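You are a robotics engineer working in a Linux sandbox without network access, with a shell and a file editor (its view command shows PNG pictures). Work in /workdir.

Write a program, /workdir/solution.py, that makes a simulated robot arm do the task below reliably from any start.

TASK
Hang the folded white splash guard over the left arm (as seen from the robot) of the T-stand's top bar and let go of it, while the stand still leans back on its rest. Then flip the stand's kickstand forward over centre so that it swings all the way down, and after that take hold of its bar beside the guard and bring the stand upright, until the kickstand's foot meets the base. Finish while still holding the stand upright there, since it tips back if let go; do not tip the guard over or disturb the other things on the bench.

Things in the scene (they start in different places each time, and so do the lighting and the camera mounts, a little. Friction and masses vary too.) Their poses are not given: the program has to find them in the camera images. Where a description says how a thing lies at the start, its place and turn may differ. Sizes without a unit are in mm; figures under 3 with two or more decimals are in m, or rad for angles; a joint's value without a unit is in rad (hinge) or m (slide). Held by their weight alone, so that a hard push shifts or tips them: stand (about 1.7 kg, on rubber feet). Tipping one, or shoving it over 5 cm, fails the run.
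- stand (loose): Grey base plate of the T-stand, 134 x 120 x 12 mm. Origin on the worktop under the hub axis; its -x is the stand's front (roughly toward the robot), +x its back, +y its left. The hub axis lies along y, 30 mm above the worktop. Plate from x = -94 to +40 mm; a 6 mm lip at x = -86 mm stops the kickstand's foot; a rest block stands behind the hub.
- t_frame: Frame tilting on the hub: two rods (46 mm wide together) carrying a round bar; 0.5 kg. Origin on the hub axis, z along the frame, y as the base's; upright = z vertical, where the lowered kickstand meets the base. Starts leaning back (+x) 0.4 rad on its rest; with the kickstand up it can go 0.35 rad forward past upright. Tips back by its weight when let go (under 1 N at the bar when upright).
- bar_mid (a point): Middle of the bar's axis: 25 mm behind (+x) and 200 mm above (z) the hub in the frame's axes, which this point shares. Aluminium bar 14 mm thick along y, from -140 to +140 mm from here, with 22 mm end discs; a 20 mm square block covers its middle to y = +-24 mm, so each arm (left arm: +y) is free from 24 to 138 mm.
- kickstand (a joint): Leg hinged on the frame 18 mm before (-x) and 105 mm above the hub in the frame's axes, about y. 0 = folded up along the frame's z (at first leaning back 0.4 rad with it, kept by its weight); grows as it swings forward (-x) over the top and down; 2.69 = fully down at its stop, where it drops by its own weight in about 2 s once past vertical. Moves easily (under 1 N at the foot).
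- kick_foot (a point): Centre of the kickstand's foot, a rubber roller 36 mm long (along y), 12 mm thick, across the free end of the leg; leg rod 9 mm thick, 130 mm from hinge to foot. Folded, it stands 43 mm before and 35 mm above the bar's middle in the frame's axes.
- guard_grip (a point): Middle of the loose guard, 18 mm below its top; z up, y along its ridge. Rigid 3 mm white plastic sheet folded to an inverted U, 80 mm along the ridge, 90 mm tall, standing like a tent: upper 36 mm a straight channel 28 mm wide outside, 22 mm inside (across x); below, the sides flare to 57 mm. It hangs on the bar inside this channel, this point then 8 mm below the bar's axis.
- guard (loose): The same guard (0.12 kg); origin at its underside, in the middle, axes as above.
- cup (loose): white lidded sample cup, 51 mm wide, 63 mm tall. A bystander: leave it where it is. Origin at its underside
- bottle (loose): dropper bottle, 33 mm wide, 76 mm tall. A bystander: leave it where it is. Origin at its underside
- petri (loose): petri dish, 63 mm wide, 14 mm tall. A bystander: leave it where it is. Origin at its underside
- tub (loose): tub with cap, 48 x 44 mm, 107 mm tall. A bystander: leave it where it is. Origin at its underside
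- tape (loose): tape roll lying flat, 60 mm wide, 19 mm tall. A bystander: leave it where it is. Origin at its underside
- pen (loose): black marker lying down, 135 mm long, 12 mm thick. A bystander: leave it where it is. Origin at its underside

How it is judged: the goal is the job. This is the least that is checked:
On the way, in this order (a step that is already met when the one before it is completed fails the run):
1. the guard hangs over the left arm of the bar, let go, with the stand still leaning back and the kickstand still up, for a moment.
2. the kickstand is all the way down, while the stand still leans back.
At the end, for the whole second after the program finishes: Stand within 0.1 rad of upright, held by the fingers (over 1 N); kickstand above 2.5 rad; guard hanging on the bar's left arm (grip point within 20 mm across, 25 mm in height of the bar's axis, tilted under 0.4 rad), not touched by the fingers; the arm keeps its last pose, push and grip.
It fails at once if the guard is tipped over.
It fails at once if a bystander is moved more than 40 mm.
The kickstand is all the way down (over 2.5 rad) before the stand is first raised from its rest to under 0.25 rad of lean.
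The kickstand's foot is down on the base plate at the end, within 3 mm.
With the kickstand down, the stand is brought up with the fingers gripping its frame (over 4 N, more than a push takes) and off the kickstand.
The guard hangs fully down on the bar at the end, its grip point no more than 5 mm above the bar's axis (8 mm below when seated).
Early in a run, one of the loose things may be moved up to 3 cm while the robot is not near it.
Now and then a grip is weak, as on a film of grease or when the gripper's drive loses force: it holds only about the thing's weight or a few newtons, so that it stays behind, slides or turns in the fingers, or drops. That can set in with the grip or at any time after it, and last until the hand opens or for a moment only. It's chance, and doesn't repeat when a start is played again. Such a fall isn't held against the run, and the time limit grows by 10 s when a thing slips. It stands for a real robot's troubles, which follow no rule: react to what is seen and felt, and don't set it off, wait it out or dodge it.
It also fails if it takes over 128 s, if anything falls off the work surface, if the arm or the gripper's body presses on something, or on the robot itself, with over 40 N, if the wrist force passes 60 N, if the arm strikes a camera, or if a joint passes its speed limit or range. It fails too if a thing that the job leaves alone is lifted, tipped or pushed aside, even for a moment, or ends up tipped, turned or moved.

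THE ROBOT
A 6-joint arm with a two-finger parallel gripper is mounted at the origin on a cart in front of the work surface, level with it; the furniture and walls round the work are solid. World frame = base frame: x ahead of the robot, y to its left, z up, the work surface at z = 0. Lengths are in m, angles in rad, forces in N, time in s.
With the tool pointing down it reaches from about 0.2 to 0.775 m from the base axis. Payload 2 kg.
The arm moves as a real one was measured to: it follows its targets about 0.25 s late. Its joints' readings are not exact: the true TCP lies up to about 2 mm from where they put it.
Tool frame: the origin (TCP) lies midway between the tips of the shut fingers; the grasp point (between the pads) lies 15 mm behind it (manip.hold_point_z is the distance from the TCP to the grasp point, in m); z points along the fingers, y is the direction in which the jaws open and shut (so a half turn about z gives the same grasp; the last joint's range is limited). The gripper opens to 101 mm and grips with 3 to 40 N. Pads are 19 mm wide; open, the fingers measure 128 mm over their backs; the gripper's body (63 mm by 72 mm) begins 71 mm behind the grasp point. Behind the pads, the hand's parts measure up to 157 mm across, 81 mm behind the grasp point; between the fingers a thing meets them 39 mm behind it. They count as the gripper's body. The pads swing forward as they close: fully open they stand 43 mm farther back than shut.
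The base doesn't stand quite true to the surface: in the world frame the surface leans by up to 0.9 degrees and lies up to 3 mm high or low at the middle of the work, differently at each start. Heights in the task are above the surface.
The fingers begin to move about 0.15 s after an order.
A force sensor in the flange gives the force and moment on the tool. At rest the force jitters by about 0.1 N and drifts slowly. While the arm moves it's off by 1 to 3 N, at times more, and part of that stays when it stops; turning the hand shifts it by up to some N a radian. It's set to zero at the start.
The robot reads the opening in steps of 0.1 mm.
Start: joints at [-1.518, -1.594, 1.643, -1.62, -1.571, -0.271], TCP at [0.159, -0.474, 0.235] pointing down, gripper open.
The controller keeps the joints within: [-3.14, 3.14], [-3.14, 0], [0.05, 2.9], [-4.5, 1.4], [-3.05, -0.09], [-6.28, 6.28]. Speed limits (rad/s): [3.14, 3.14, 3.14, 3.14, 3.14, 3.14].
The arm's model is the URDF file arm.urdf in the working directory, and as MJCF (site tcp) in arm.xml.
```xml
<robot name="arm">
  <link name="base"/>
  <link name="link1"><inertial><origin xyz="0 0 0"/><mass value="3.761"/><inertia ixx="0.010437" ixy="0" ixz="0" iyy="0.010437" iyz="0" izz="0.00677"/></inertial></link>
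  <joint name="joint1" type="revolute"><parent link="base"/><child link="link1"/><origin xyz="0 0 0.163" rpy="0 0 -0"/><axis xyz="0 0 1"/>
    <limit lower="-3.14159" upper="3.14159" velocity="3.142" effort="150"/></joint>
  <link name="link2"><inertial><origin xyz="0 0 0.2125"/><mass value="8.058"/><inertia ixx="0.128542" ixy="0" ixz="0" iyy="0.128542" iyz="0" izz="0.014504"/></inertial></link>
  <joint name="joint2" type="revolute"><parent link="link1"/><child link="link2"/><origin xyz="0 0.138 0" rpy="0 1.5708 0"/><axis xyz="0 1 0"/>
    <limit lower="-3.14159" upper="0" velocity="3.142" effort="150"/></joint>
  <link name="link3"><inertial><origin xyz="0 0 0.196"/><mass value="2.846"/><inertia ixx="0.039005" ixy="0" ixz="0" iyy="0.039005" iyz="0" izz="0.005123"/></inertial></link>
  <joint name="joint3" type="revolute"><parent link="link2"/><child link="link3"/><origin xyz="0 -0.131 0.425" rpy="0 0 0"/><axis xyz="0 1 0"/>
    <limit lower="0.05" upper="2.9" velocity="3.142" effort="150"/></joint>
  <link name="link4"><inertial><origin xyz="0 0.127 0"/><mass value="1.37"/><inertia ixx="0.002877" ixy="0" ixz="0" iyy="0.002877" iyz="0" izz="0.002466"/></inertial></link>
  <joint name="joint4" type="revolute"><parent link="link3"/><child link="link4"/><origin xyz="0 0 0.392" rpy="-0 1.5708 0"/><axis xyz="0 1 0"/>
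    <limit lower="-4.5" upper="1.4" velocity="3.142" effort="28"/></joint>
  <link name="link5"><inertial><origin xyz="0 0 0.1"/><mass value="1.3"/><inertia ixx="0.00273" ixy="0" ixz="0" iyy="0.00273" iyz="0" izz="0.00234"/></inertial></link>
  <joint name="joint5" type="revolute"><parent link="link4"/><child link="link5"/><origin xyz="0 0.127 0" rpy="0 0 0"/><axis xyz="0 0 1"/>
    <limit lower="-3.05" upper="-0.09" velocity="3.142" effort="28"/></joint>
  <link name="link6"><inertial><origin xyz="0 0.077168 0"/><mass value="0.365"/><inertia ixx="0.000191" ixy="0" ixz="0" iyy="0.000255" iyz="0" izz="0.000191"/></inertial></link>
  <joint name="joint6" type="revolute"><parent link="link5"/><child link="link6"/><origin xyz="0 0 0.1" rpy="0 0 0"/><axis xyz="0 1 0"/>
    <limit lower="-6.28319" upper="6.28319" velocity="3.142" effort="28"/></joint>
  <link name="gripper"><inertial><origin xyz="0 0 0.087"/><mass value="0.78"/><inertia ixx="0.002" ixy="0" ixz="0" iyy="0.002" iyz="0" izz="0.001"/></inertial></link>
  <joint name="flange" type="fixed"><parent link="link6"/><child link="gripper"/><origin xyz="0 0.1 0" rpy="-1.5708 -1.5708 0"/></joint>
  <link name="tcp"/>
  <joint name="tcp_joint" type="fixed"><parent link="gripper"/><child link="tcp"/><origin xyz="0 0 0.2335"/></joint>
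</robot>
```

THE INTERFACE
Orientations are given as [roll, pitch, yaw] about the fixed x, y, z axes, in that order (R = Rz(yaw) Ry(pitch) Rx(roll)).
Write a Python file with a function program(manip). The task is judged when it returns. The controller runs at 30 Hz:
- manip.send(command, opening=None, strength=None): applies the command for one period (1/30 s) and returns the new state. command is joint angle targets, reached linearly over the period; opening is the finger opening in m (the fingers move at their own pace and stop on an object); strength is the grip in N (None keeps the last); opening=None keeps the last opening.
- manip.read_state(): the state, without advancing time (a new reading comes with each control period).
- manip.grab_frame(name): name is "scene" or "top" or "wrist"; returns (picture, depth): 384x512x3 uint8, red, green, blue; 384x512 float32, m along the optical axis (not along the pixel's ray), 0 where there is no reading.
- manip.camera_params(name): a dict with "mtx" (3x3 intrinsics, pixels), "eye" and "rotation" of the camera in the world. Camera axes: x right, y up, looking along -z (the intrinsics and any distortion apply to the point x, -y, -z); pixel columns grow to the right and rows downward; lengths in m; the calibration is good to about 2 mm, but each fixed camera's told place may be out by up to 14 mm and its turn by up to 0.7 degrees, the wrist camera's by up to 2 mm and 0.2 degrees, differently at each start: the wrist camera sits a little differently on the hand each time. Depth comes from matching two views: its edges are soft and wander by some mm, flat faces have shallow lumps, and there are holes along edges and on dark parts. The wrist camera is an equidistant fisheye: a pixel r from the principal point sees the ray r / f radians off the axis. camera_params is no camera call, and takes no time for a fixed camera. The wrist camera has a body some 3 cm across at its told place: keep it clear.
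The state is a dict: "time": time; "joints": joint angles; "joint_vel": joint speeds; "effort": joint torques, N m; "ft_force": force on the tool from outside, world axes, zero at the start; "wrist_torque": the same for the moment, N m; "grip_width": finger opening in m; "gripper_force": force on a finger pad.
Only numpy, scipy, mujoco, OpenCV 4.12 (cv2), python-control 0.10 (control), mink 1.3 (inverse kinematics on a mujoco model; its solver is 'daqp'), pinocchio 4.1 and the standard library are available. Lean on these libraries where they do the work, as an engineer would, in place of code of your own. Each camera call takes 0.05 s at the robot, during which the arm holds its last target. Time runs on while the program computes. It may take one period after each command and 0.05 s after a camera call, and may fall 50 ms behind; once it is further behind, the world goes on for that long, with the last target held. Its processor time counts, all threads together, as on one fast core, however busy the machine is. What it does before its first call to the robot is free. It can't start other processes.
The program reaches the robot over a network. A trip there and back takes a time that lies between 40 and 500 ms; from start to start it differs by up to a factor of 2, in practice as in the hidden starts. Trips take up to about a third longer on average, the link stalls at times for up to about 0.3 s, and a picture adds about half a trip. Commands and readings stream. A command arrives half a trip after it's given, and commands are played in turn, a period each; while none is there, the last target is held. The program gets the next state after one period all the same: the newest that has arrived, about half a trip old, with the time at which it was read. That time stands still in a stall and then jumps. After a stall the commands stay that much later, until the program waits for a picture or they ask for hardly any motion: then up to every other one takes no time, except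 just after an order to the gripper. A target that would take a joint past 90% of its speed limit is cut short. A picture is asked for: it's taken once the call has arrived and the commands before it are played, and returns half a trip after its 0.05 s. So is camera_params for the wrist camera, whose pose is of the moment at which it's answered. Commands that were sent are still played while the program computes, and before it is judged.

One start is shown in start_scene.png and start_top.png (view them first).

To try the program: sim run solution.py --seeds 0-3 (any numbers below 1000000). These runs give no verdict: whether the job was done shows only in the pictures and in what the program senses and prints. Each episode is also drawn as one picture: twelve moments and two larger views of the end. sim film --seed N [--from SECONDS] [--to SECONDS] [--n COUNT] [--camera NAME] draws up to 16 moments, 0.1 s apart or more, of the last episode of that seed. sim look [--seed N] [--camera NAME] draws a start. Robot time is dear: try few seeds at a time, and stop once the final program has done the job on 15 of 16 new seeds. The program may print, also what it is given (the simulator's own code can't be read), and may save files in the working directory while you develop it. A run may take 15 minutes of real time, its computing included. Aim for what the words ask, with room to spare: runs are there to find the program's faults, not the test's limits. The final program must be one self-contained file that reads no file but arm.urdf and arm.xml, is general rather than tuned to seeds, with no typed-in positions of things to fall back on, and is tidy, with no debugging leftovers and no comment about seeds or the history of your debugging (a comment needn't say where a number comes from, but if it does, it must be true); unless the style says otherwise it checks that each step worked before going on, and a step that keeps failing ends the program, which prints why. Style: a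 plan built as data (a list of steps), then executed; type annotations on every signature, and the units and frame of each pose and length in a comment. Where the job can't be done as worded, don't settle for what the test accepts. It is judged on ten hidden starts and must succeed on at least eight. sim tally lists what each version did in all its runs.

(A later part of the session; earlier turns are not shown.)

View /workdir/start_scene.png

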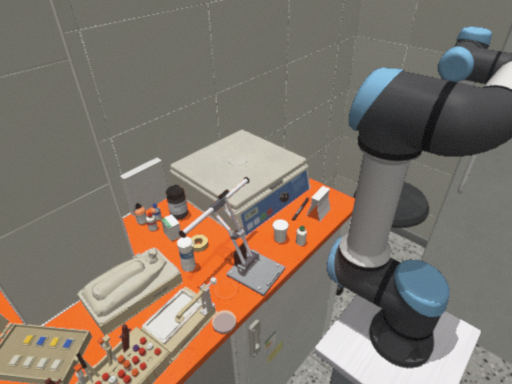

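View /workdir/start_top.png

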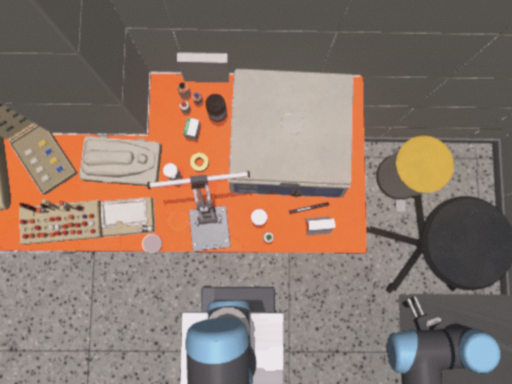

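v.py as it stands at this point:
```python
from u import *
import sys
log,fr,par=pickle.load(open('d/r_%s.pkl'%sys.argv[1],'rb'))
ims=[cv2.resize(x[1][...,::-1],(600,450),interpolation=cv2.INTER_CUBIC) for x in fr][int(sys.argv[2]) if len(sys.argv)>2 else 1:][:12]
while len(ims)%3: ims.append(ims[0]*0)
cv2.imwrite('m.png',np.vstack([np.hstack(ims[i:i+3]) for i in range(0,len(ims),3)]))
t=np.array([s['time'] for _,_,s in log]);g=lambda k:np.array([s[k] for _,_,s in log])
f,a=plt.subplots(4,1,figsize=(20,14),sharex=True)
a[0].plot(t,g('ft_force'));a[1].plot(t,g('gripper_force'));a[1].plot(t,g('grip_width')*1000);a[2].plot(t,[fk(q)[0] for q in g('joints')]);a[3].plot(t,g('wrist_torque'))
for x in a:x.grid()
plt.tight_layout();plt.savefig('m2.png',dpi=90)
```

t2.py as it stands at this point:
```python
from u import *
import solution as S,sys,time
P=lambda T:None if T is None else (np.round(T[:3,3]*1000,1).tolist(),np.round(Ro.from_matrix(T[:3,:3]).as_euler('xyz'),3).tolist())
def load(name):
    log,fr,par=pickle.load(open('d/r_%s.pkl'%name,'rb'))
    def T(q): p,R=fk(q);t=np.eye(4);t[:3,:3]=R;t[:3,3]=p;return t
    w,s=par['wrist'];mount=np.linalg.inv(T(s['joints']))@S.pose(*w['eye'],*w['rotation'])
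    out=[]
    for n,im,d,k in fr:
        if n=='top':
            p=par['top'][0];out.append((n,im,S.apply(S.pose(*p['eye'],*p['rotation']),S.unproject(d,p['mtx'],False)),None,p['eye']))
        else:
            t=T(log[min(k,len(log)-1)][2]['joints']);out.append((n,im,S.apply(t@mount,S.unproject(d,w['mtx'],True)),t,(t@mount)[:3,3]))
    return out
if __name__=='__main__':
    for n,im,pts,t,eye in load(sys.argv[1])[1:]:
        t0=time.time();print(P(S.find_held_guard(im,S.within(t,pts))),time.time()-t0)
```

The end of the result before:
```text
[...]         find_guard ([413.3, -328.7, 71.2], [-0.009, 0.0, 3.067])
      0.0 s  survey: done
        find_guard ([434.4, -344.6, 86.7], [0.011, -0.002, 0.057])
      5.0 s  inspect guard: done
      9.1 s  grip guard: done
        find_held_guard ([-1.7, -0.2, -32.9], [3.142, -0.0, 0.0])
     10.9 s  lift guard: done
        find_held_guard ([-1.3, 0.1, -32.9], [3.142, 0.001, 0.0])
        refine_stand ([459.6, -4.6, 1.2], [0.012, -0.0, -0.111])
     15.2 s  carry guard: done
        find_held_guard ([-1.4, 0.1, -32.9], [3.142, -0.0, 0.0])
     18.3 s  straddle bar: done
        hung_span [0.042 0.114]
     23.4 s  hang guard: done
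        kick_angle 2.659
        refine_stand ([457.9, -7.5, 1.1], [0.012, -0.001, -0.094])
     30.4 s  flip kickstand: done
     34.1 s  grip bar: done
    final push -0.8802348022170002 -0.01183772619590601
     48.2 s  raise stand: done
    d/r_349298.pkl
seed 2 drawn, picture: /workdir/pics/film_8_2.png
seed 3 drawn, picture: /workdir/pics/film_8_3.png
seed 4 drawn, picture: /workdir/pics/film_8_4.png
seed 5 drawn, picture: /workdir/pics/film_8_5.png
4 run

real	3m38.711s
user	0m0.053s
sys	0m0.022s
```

```bash
cd /workdir; python v.py 353525; cp m.png m3.png; cp m2.png m4.png; sim film --seed 3 --from 4.5 --to 7 --n 8 --camera wrist; python v.py 349298; cat > t3.py <<'E'
from t2 import *
import glob
for f in sorted(glob.glob('d/r_*.pkl')):
    n,im,pts,t,eye=load(f[4:-4])[0]
    w=S.fit_worktop(pts);L=S.within(w,pts);W=S.is_white(im);print(f,np.percentile(im.min(2),99.9))
    for blob in S.blobs(L[...,2]>.07,2,40):
        top=blob&(L[...,2]>np.percentile(L[blob,2],80)-.014); r,s=S.fit_patch(L[top])
        if s[0]<.12 and r[2,3]<.13 and S.on_bench(L,r[:2,3]): print('  ',blob.sum(),r[:3,3].round(3),s.round(3),np.median(im[top],0),W[top].mean().round(2))
E
python t3.py
```

View /workdir/pics/film_8_3.png

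View /workdir/m4.png

View /workdir/m2.png

```text
picture: /workdir/pics/part_0_3.png
d/r_349298.pkl 236.0
   117 [0.657 0.17  0.1  ] [0.032 0.027] [238. 235. 238.] 1.0
   134 [0.478 0.603 0.094] [0.082 0.03 ] [93. 76. 61.] 0.04
   66 [0.477 0.514 0.105] [0.02  0.017] [155.5 129.5 113.5] 0.25
   226 [ 0.413 -0.328  0.086] [0.071 0.028] [237. 235. 238.] 0.9
   116 [0.411 0.294 0.094] [0.103 0.016] [180.  173.5 148. ] 0.71
d/r_353525.pkl 245.0
   148 [0.619 0.165 0.102] [0.037 0.032] [243. 241. 240.] 0.93
   153 [0.47  0.584 0.092] [0.079 0.028] [102.  77.  65.] 0.0
   56 [0.471 0.499 0.104] [0.02  0.014] [164. 125. 120.] 0.31
   199 [ 0.415 -0.229  0.087] [0.069 0.024] [247.  246.  245.5] 1.0
   138 [0.405 0.275 0.094] [0.093 0.013] [180.5 165.5 148. ] 0.77
d/r_357449.pkl 238.0
   152 [0.648 0.188 0.101] [0.036 0.035] [243.  240.  235.5] 0.97
   44 [0.48  0.582 0.098] [0.035 0.012] [108.5  92.   77. ] 0.0
   52 [0.484 0.522 0.111] [0.017 0.012] [181.5 155.5 127. ] 0.3
   179 [ 0.425 -0.282  0.087] [0.063 0.024] [241. 240. 238.] 1.0
   169 [0.425 0.285 0.099] [0.072 0.016] [210. 192. 161.] 0.7
d/r_384785.pkl 240.0
   161 [0.655 0.19  0.101] [0.04  0.028] [241. 239. 239.] 0.98
   111 [0.467 0.584 0.099] [0.044 0.018] [157. 120. 100.] 0.09
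   65 [0.466 0.519 0.099] [0.021 0.017] [160.5 143.5 124. ] 0.41
   169 [ 0.408 -0.356  0.086] [0.061 0.023] [241. 239. 240.] 0.98
   77 [0.407 0.273 0.106] [0.042 0.012] [197. 184. 157.] 0.84
d/r_386289.pkl 225.39300000001094
   150 [0.646 0.21  0.1  ] [0.036 0.03 ] [235. 232. 224.] 1.0
   139 [0.46  0.614 0.095] [0.077 0.031] [108.  75.  55.] 0.0
   50 [0.461 0.528 0.1  ] [0.02  0.014] [145. 125. 106.] 0.06
   184 [ 0.396 -0.294  0.081] [0.069 0.025] [229.  230.  220.5] 0.99
   145 [0.399 0.309 0.099] [0.097 0.014] [180. 169. 145.] 0.7
```

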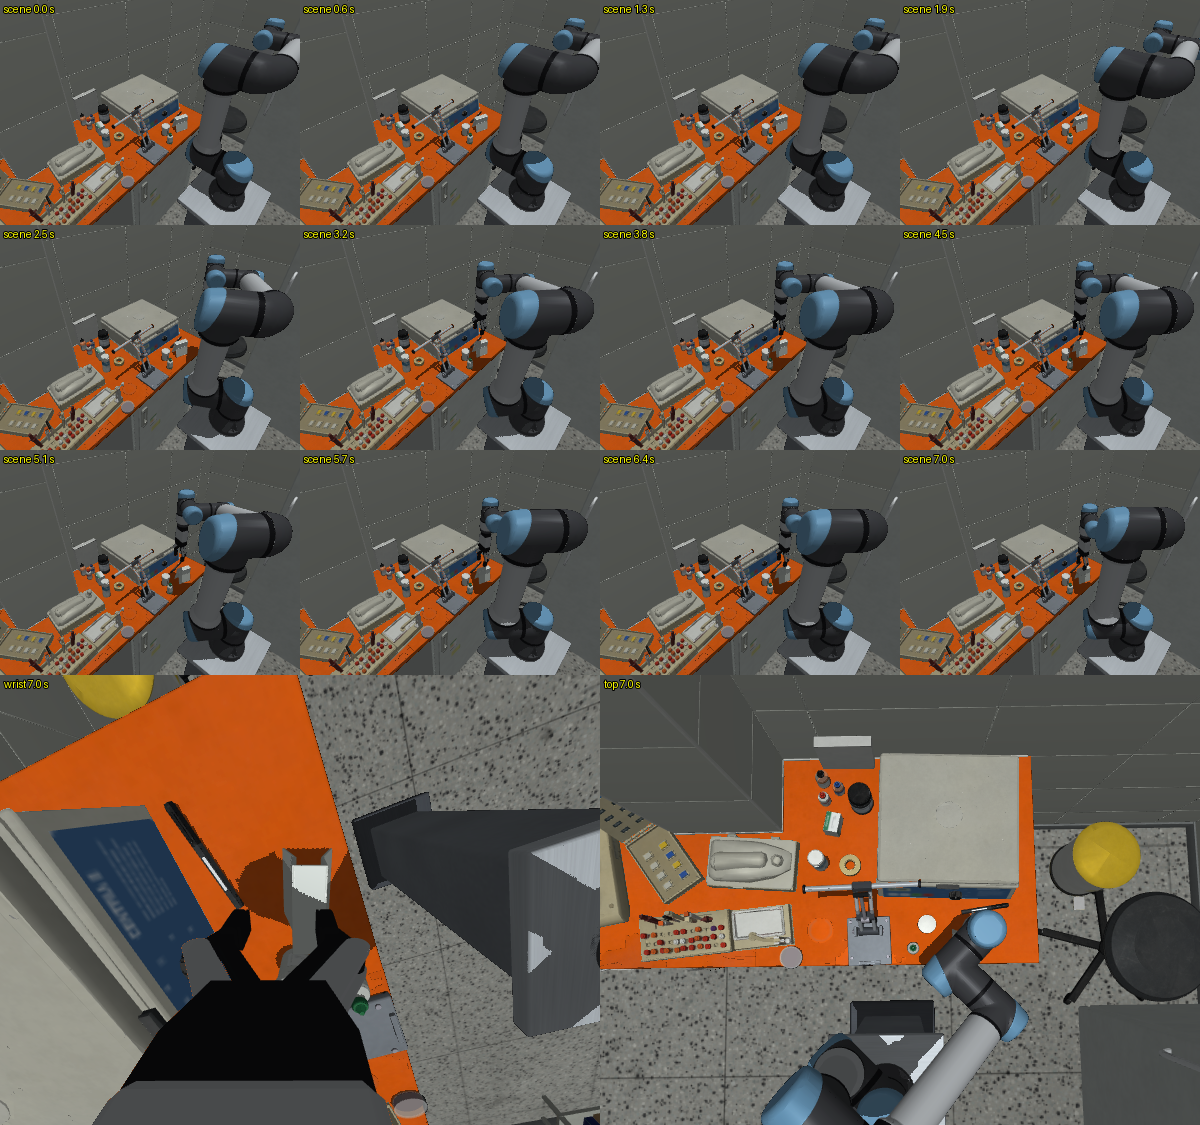

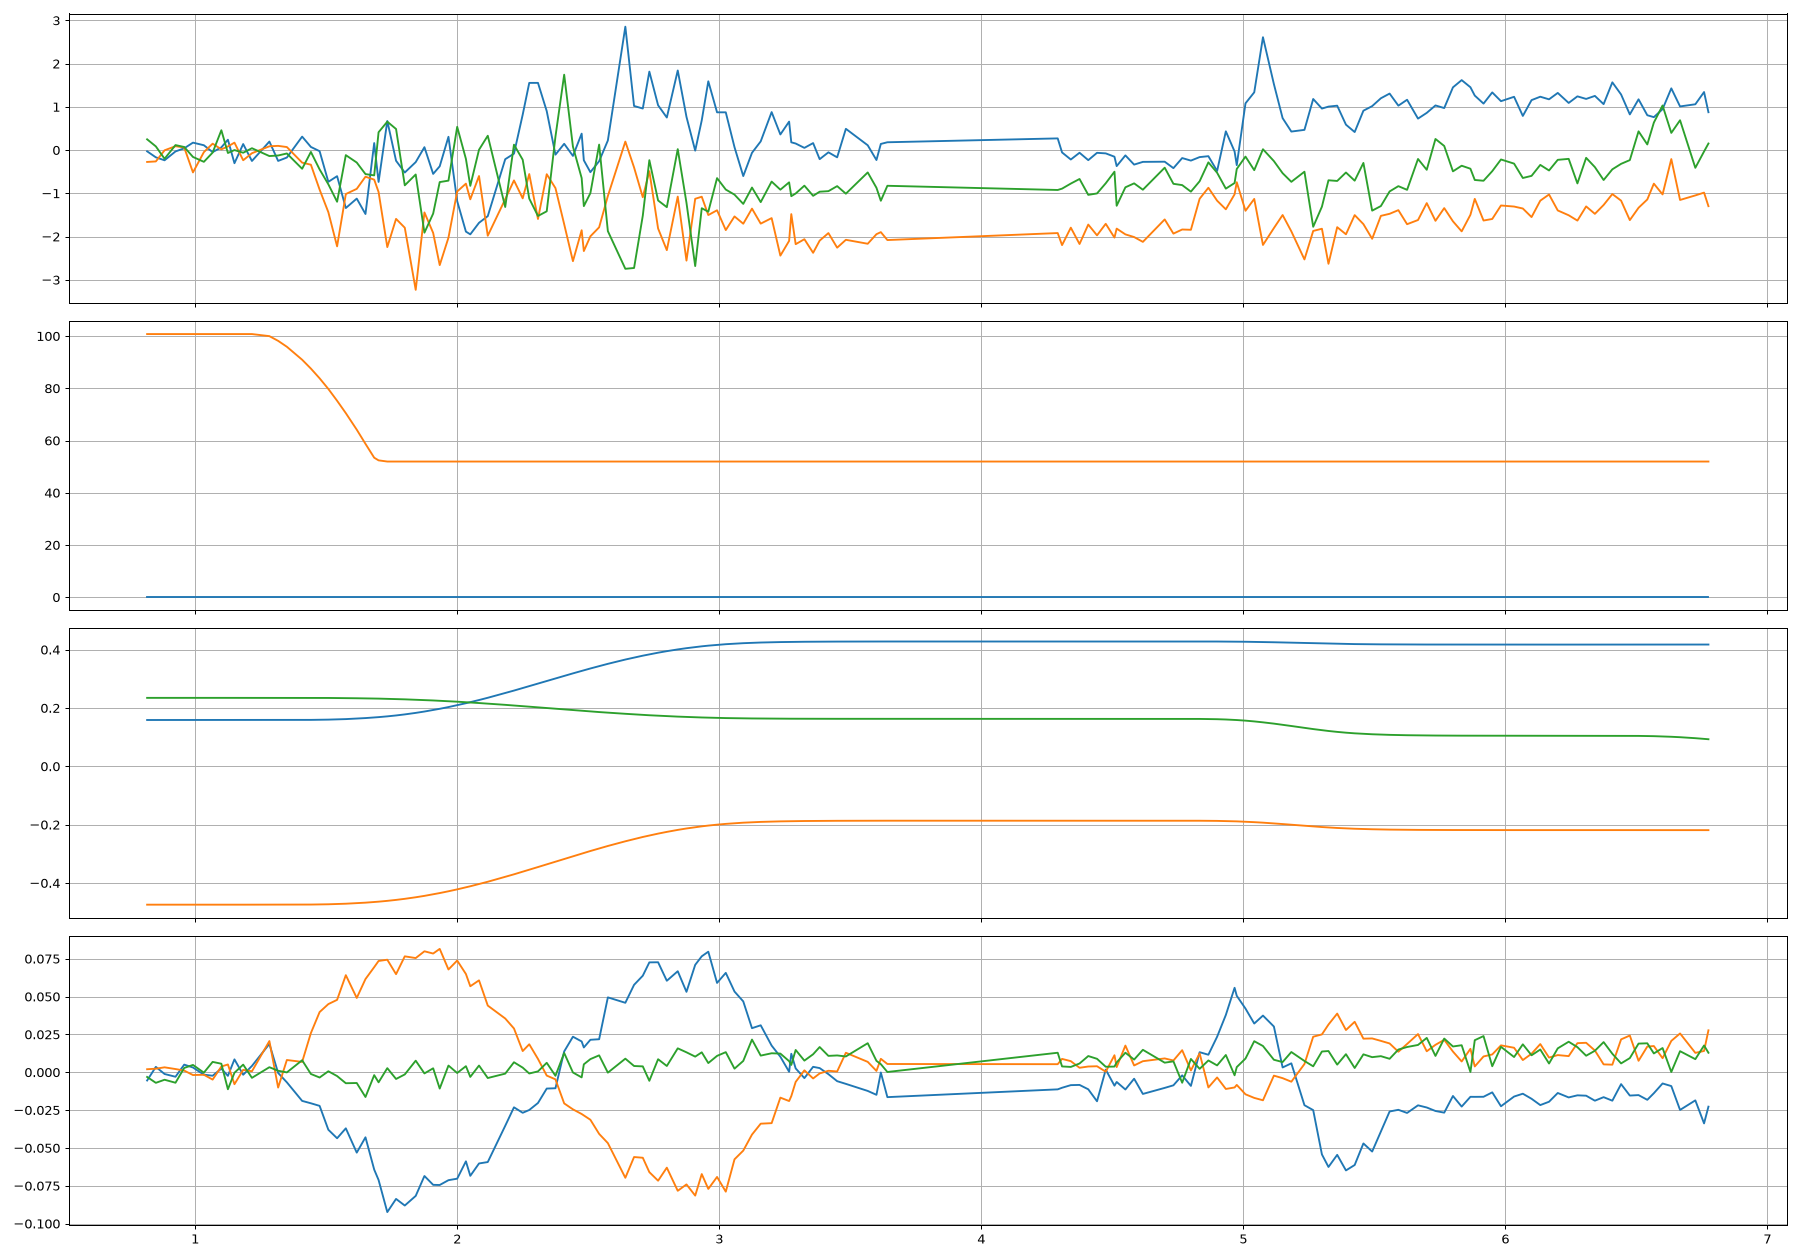

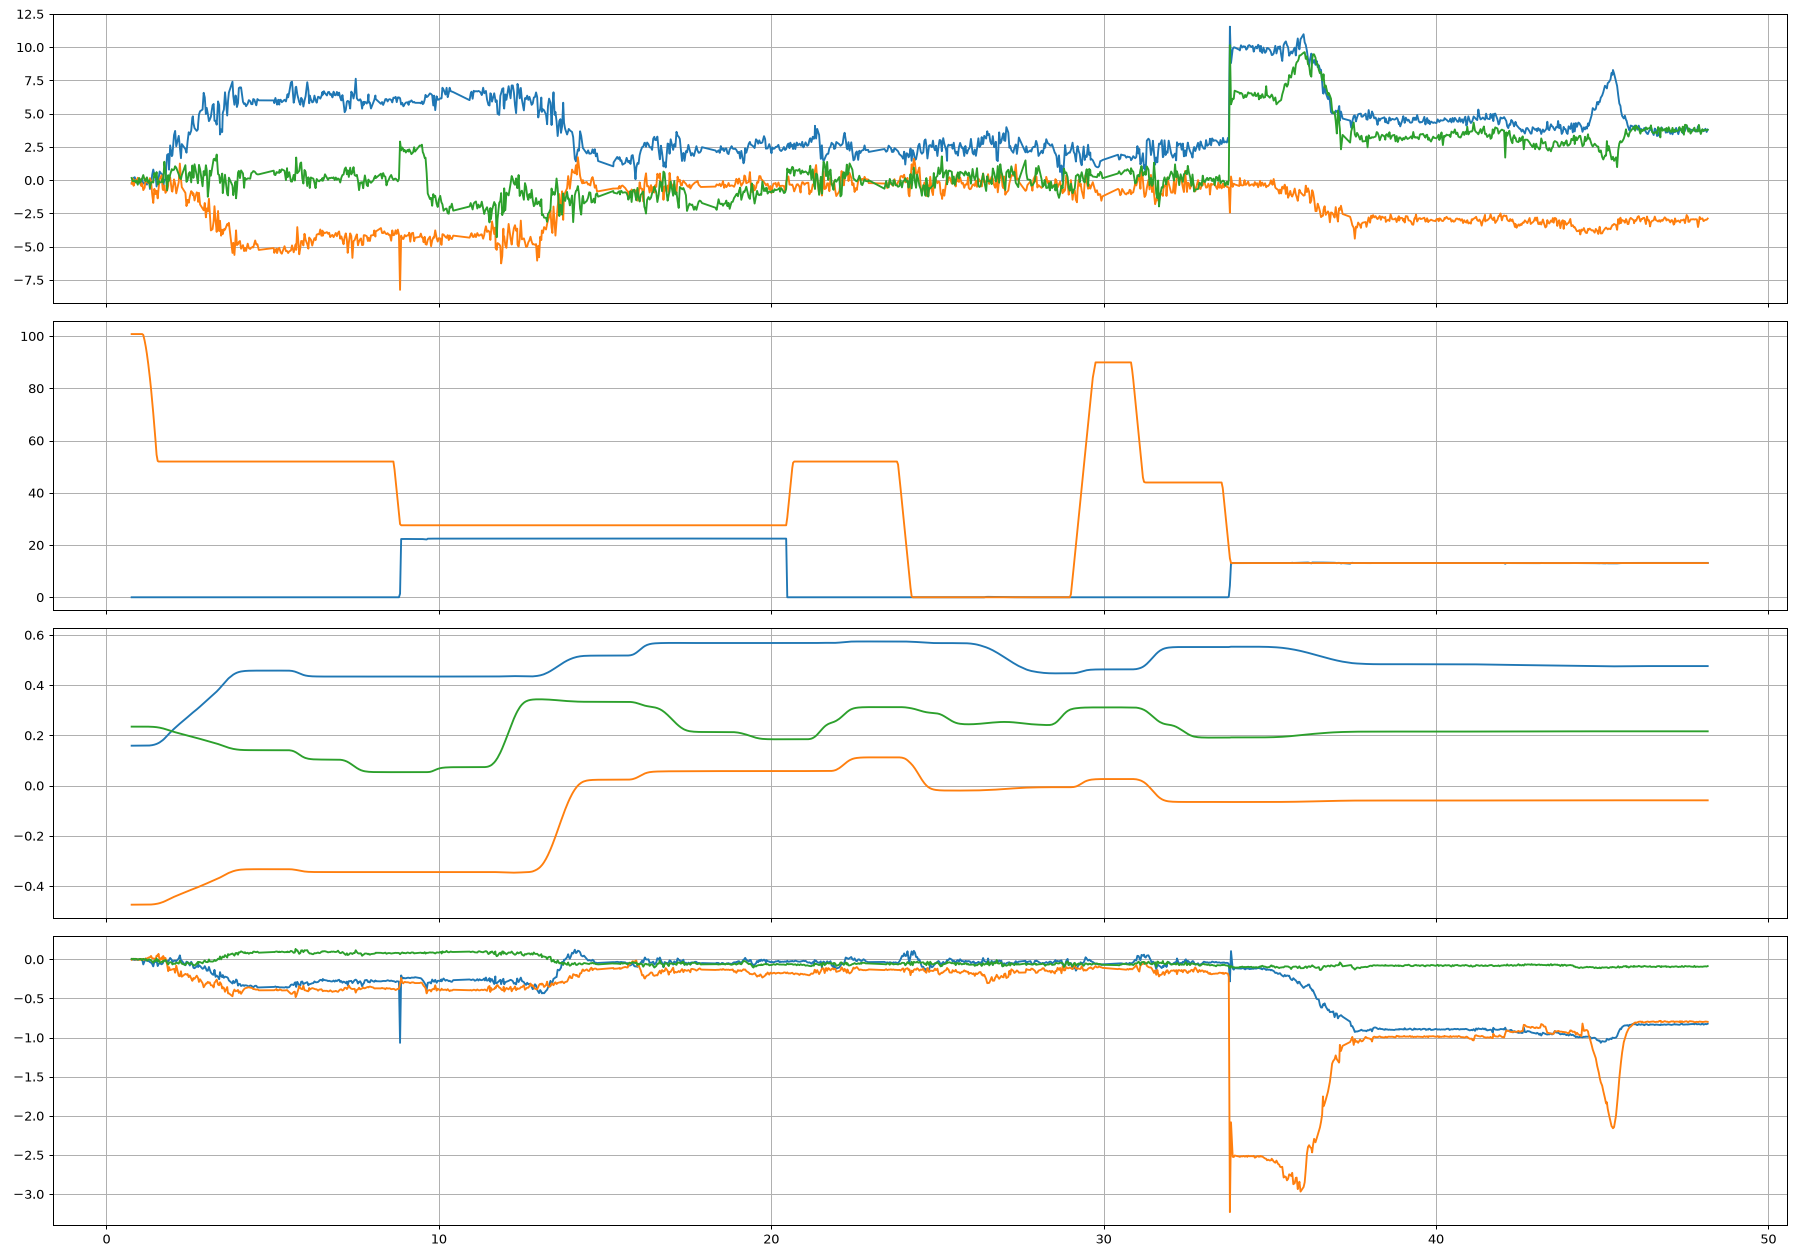

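```bash
cd /workdir; sim film --seed 3 --from 3.0 --to 6.0 --n 16 --camera wrist
```

View /workdir/pics/part_1_3.png

```text
picture: /workdir/pics/part_1_3.png
```

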